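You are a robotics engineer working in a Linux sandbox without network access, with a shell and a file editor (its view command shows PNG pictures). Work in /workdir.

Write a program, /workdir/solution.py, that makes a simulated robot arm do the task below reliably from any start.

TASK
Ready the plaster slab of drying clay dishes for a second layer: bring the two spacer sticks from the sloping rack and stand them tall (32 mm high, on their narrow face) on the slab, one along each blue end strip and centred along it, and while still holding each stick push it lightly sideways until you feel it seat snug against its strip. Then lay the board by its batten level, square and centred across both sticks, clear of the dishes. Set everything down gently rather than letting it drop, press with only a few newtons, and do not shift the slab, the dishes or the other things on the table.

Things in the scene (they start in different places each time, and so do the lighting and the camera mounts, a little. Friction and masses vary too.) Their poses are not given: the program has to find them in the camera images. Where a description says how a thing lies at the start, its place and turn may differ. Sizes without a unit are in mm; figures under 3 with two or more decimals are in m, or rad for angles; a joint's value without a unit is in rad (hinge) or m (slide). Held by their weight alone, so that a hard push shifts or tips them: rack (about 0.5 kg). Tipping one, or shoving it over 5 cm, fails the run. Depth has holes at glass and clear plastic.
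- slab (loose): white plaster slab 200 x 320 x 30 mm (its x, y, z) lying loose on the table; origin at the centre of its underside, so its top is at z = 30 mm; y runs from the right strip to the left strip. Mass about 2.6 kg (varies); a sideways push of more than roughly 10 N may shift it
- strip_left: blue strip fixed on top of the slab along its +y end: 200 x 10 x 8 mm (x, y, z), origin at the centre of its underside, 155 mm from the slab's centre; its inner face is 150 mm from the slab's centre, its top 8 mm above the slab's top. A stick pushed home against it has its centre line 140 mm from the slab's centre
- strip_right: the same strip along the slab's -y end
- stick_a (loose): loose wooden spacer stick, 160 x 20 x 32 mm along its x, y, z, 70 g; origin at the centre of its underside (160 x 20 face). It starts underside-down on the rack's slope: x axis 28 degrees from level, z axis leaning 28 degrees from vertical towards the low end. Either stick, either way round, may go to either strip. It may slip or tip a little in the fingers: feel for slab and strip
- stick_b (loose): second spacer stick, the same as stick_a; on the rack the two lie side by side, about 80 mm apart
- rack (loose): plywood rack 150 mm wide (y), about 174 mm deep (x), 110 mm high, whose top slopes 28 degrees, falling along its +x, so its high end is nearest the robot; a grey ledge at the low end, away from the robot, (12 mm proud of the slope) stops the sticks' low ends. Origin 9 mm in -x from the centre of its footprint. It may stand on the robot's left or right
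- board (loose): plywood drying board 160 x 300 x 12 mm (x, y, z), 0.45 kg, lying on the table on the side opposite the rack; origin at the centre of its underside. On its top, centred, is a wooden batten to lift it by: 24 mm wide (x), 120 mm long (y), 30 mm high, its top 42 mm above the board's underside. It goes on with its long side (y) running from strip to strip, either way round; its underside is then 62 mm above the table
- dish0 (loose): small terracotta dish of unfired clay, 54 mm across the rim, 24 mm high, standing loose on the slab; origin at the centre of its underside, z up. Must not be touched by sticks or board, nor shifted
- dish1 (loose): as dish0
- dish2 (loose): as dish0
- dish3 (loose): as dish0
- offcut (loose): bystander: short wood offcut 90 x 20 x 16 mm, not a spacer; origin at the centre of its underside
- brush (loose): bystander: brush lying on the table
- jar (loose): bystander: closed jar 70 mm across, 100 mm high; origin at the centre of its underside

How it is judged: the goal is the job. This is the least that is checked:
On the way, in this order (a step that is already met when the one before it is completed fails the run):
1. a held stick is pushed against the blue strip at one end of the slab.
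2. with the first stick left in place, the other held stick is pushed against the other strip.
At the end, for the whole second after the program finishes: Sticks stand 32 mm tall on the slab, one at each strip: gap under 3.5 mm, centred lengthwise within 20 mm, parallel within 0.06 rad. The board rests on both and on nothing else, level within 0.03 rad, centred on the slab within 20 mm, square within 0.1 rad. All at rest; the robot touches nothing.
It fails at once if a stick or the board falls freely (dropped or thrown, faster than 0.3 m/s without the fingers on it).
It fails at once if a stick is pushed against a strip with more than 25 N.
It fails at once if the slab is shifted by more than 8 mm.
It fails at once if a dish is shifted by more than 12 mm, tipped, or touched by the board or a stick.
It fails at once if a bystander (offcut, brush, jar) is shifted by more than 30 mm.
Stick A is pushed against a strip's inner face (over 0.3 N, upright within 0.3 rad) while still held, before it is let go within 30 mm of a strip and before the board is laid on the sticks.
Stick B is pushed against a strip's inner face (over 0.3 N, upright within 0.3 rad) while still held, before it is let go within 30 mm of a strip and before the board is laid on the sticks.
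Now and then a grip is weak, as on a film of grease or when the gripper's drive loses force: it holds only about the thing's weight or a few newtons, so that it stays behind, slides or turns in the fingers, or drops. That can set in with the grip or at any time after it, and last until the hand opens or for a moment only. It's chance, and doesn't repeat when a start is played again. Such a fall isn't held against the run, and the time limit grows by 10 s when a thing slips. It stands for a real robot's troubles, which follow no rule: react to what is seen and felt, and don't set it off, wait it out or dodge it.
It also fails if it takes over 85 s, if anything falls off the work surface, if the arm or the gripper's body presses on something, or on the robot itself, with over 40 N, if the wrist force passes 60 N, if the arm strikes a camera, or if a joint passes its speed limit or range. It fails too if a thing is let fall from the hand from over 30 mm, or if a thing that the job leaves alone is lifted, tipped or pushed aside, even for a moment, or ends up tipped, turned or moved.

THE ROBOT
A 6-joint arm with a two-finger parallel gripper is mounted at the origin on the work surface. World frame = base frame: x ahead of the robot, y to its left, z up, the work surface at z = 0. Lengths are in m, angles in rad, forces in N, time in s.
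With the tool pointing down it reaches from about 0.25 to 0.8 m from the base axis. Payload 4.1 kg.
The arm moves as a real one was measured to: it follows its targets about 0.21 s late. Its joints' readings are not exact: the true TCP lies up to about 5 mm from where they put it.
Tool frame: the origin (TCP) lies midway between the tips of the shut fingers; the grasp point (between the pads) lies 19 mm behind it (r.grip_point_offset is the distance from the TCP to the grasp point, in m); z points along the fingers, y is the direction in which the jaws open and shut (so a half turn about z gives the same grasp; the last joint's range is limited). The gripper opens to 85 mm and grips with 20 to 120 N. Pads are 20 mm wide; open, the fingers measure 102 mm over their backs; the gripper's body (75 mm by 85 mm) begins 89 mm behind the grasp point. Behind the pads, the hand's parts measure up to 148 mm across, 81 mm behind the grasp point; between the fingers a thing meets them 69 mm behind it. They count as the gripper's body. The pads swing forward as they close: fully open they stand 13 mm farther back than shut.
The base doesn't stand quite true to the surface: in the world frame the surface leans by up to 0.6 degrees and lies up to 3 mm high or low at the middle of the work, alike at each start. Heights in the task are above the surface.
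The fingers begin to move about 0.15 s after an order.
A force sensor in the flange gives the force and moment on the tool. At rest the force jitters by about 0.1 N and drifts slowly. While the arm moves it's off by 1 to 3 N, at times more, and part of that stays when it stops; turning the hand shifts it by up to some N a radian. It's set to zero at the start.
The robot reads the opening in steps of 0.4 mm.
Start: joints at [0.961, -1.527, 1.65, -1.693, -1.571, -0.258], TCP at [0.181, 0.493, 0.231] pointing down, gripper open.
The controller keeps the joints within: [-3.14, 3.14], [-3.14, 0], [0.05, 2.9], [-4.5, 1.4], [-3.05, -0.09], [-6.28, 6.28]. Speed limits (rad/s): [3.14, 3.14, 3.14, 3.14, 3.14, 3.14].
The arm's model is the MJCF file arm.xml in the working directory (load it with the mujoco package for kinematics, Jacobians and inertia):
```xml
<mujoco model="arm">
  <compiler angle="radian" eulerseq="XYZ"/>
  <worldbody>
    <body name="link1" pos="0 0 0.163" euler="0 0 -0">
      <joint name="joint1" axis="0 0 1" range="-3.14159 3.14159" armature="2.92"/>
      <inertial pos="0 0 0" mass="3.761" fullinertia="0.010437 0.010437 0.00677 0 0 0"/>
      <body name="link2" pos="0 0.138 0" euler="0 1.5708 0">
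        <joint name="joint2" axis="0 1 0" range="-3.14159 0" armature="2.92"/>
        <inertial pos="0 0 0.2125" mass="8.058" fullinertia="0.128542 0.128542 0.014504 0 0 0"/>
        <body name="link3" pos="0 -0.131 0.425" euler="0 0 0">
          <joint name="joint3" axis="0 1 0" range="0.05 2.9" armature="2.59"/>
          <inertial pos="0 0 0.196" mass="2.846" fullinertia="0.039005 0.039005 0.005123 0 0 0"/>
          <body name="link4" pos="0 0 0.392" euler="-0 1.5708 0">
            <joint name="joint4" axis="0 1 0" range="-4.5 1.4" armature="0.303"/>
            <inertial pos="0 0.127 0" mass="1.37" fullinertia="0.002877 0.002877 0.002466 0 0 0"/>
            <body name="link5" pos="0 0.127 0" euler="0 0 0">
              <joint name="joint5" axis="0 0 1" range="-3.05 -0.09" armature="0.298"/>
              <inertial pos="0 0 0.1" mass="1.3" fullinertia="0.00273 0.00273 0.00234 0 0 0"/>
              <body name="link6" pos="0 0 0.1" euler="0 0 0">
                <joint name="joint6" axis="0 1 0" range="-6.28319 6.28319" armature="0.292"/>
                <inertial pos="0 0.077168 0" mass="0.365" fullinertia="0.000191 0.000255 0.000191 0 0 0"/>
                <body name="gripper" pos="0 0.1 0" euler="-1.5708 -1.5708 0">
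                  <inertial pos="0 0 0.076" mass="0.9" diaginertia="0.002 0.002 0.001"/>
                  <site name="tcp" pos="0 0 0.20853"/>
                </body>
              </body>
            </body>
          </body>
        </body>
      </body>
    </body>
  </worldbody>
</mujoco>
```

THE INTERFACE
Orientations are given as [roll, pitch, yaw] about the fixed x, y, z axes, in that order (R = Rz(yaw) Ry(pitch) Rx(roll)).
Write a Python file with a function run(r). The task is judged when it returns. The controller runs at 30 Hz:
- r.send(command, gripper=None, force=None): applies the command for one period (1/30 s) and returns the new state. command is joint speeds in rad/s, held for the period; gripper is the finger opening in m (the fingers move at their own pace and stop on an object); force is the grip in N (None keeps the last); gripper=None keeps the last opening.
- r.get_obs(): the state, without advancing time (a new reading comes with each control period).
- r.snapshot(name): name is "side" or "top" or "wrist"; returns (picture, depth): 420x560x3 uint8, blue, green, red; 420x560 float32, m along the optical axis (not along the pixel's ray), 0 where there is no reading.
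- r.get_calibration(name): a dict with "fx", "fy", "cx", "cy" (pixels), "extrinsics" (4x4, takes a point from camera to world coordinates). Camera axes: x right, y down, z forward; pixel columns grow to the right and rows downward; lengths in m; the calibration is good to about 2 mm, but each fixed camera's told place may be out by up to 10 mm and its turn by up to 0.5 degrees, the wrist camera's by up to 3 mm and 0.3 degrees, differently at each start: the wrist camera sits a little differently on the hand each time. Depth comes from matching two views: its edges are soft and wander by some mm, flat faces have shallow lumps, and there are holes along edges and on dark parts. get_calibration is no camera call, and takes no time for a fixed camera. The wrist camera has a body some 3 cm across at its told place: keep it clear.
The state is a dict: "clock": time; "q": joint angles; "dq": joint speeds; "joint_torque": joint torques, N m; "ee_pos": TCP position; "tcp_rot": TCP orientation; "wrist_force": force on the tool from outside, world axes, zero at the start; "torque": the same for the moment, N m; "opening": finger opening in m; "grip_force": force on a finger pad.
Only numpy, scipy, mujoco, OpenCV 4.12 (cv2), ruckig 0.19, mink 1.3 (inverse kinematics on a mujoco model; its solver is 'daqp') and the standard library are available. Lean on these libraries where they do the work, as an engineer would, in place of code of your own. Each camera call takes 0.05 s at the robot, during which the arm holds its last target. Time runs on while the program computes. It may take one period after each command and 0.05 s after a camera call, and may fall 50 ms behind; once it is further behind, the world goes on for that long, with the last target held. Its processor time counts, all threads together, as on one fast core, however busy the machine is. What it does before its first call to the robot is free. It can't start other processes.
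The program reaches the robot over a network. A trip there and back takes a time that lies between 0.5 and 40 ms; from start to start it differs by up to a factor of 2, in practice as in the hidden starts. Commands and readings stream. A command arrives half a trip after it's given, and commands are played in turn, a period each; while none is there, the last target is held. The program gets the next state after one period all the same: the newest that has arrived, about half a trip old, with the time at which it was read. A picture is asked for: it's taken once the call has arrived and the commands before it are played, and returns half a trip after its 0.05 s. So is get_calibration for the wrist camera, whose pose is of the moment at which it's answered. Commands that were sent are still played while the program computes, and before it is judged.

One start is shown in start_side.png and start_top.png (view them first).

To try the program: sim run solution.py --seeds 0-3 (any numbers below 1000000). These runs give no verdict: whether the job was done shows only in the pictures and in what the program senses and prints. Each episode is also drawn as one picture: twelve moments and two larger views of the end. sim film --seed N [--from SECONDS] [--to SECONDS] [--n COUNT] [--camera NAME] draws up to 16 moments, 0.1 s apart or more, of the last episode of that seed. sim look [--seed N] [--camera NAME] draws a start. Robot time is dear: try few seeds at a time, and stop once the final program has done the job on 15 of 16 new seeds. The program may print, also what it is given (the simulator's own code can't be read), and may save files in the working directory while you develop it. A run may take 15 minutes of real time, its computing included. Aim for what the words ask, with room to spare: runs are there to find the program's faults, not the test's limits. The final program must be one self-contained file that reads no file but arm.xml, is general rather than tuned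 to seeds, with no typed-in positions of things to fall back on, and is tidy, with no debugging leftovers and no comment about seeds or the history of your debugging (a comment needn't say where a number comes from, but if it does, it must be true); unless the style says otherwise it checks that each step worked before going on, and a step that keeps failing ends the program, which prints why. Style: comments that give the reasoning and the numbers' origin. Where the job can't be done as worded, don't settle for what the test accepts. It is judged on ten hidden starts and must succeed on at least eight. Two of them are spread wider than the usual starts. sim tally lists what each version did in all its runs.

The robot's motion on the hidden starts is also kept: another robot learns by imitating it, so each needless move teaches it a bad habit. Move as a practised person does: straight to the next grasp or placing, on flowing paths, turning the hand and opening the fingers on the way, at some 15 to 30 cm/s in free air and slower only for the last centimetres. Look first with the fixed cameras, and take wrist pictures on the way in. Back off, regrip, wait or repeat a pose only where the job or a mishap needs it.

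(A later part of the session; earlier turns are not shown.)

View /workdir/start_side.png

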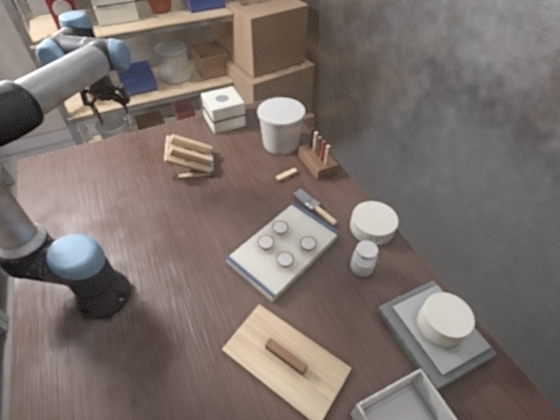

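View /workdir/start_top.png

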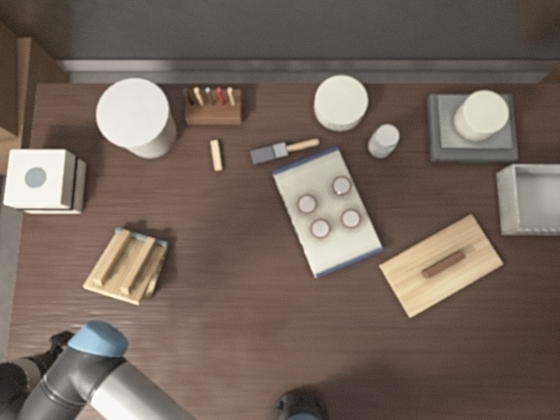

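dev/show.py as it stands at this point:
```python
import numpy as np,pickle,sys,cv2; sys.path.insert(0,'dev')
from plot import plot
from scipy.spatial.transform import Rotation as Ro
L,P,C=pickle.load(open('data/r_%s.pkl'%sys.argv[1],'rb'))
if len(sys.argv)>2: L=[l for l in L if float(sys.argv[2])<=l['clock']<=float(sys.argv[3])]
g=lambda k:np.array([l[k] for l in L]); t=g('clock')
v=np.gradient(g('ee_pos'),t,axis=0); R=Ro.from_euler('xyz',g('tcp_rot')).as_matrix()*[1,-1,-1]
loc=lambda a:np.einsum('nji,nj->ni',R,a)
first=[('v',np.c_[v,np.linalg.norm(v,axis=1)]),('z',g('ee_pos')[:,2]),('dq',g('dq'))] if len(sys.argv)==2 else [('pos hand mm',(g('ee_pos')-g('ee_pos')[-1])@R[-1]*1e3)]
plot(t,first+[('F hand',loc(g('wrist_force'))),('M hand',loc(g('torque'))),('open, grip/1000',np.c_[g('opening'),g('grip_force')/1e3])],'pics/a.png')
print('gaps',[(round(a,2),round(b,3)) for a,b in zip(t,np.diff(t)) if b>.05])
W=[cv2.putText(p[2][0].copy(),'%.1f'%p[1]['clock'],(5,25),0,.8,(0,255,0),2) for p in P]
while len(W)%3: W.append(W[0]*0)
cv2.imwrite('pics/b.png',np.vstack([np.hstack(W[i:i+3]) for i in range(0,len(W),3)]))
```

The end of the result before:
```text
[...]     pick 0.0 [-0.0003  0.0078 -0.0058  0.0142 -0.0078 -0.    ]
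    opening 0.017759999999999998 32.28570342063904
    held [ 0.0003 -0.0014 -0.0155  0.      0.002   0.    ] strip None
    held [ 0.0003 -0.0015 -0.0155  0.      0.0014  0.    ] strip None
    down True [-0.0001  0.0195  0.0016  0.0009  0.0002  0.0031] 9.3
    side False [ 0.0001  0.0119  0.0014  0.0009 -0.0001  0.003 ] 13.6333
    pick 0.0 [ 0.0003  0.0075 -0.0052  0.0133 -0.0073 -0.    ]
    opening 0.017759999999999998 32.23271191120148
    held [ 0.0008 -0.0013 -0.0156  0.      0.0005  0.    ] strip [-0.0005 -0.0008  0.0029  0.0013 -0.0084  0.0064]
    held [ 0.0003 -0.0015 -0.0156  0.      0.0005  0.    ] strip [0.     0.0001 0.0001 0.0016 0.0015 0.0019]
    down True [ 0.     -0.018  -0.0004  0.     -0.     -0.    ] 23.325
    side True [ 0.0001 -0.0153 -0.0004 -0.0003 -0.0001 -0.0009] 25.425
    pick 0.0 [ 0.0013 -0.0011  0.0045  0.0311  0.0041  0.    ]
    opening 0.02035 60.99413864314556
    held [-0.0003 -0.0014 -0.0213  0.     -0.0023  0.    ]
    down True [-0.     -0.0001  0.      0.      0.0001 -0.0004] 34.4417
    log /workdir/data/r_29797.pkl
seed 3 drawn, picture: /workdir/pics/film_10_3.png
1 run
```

```bash
cd /workdir; python dev/show.py 29797
```

View /workdir/pics/film_10_3.png

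View /workdir/pics/a.png

View /workdir/pics/b.png

```text
gaps [(np.float64(4.31), np.float64(0.108)), (np.float64(7.25), np.float64(0.108)), (np.float64(8.16), np.float64(0.108)), (np.float64(15.8), np.float64(0.108)), (np.float64(19.77), np.float64(0.108)), (np.float64(20.68), np.float64(0.108)), (np.float64(27.82), np.float64(0.108)), (np.float64(31.63), np.float64(0.108))]
```

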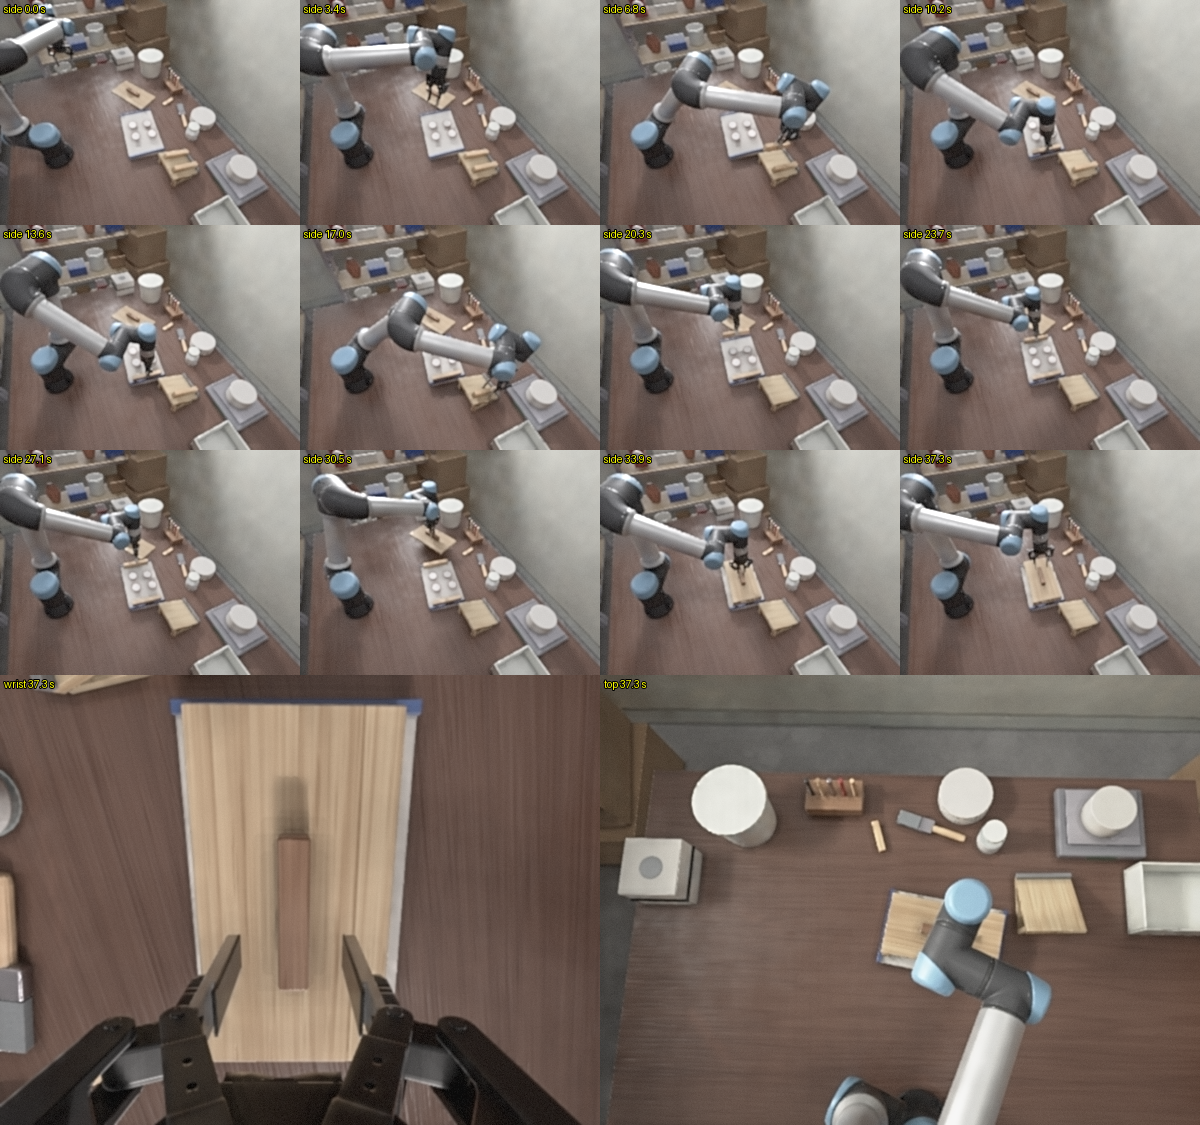

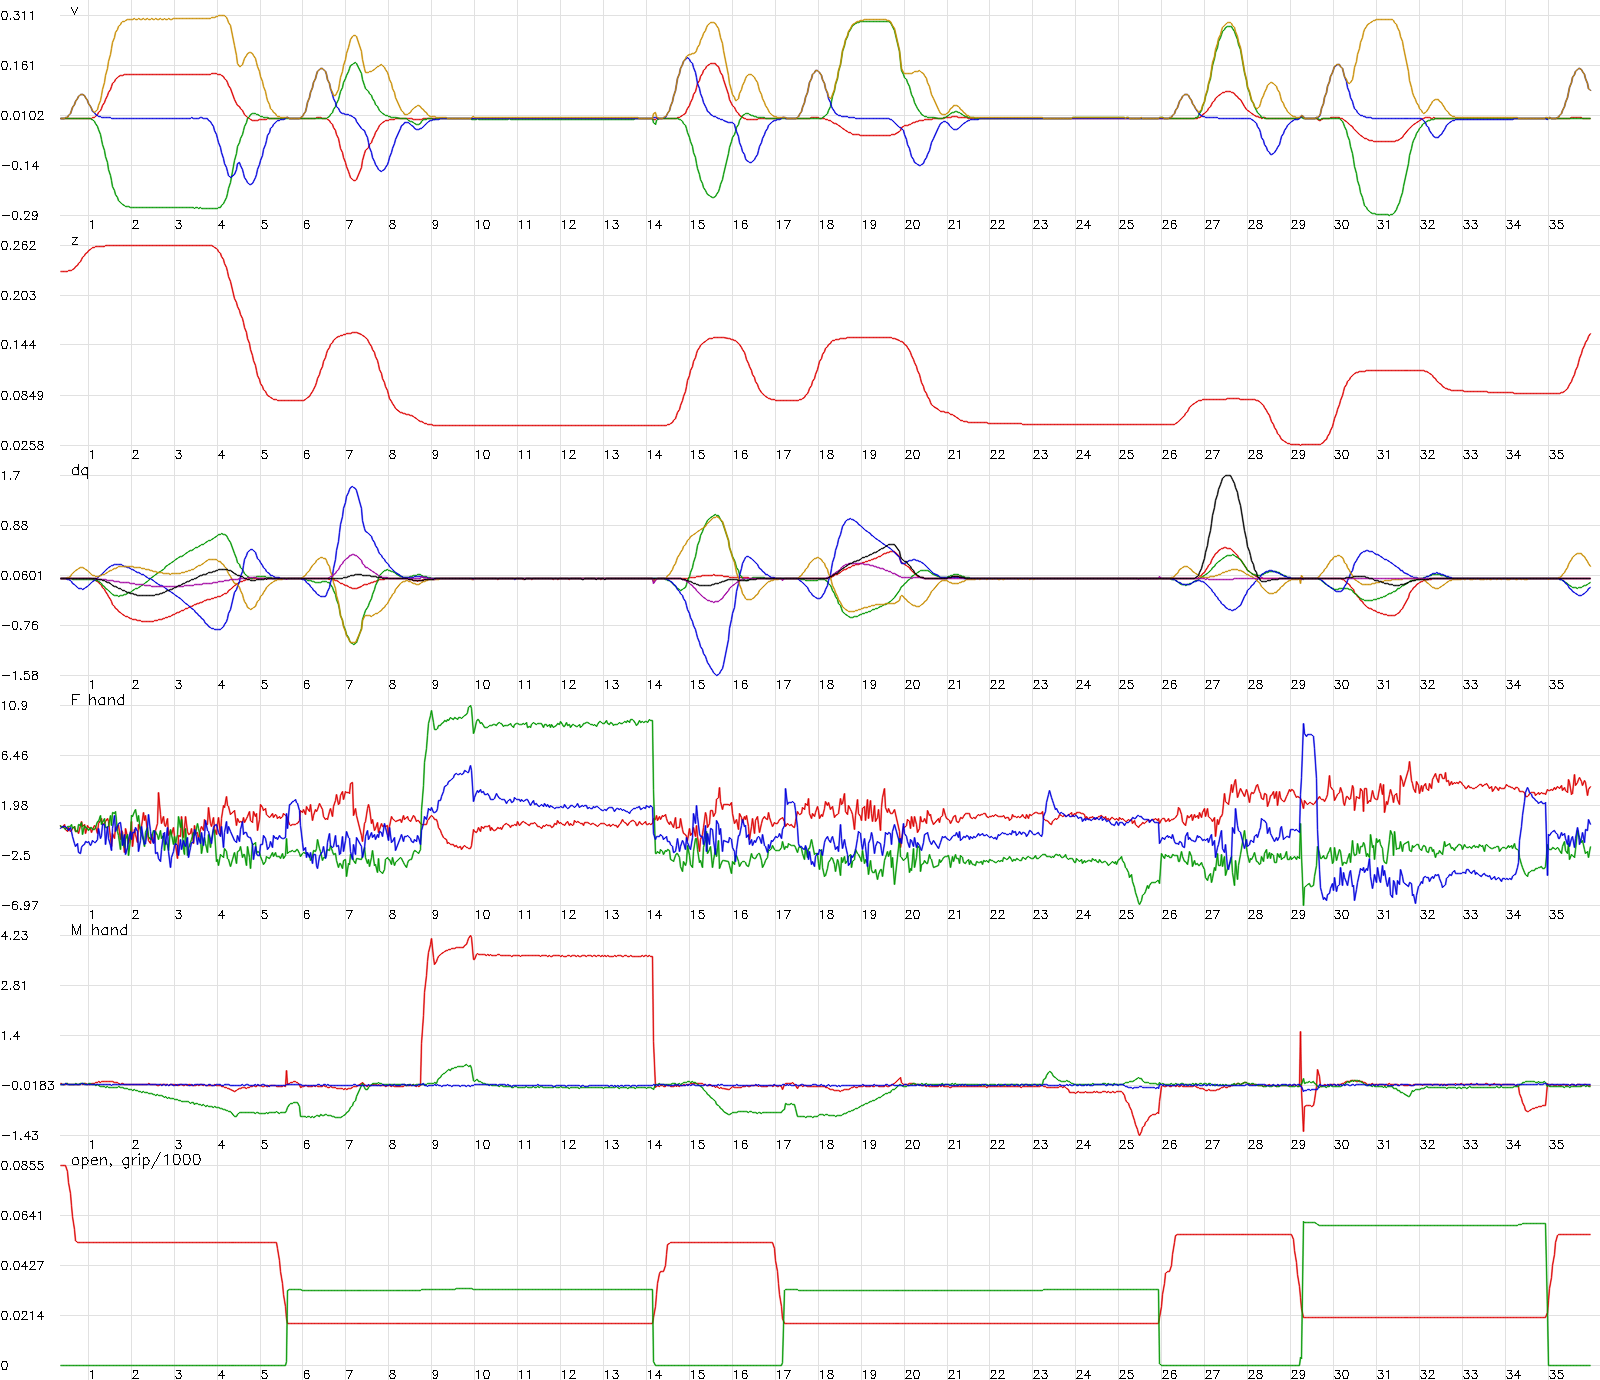

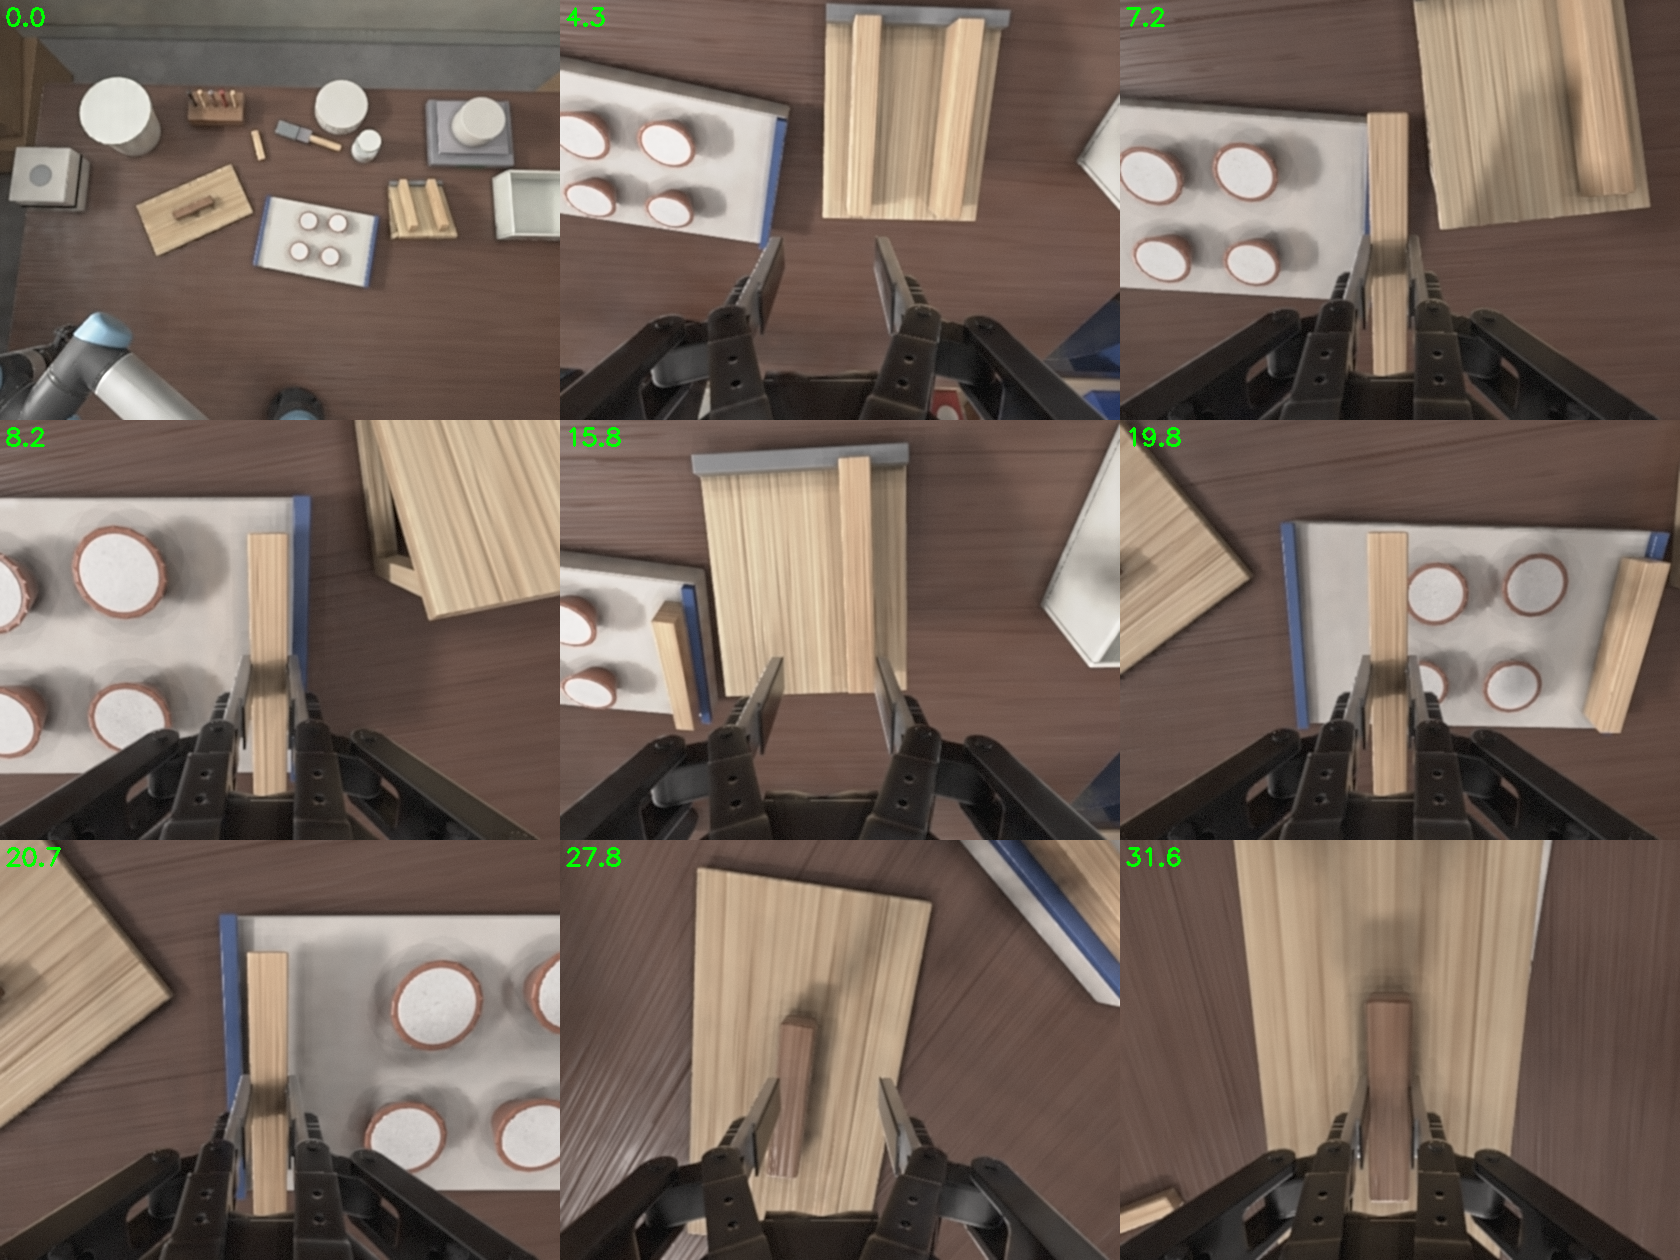

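```bash
cd /workdir; python dev/show.py 29797 21.3 26.3; cp pics/a.png pics/c.png; python dev/show.py 29797 32.3 35.3
```

View /workdir/pics/c.png

View /workdir/pics/a.png

```text
gaps []
gaps []
```

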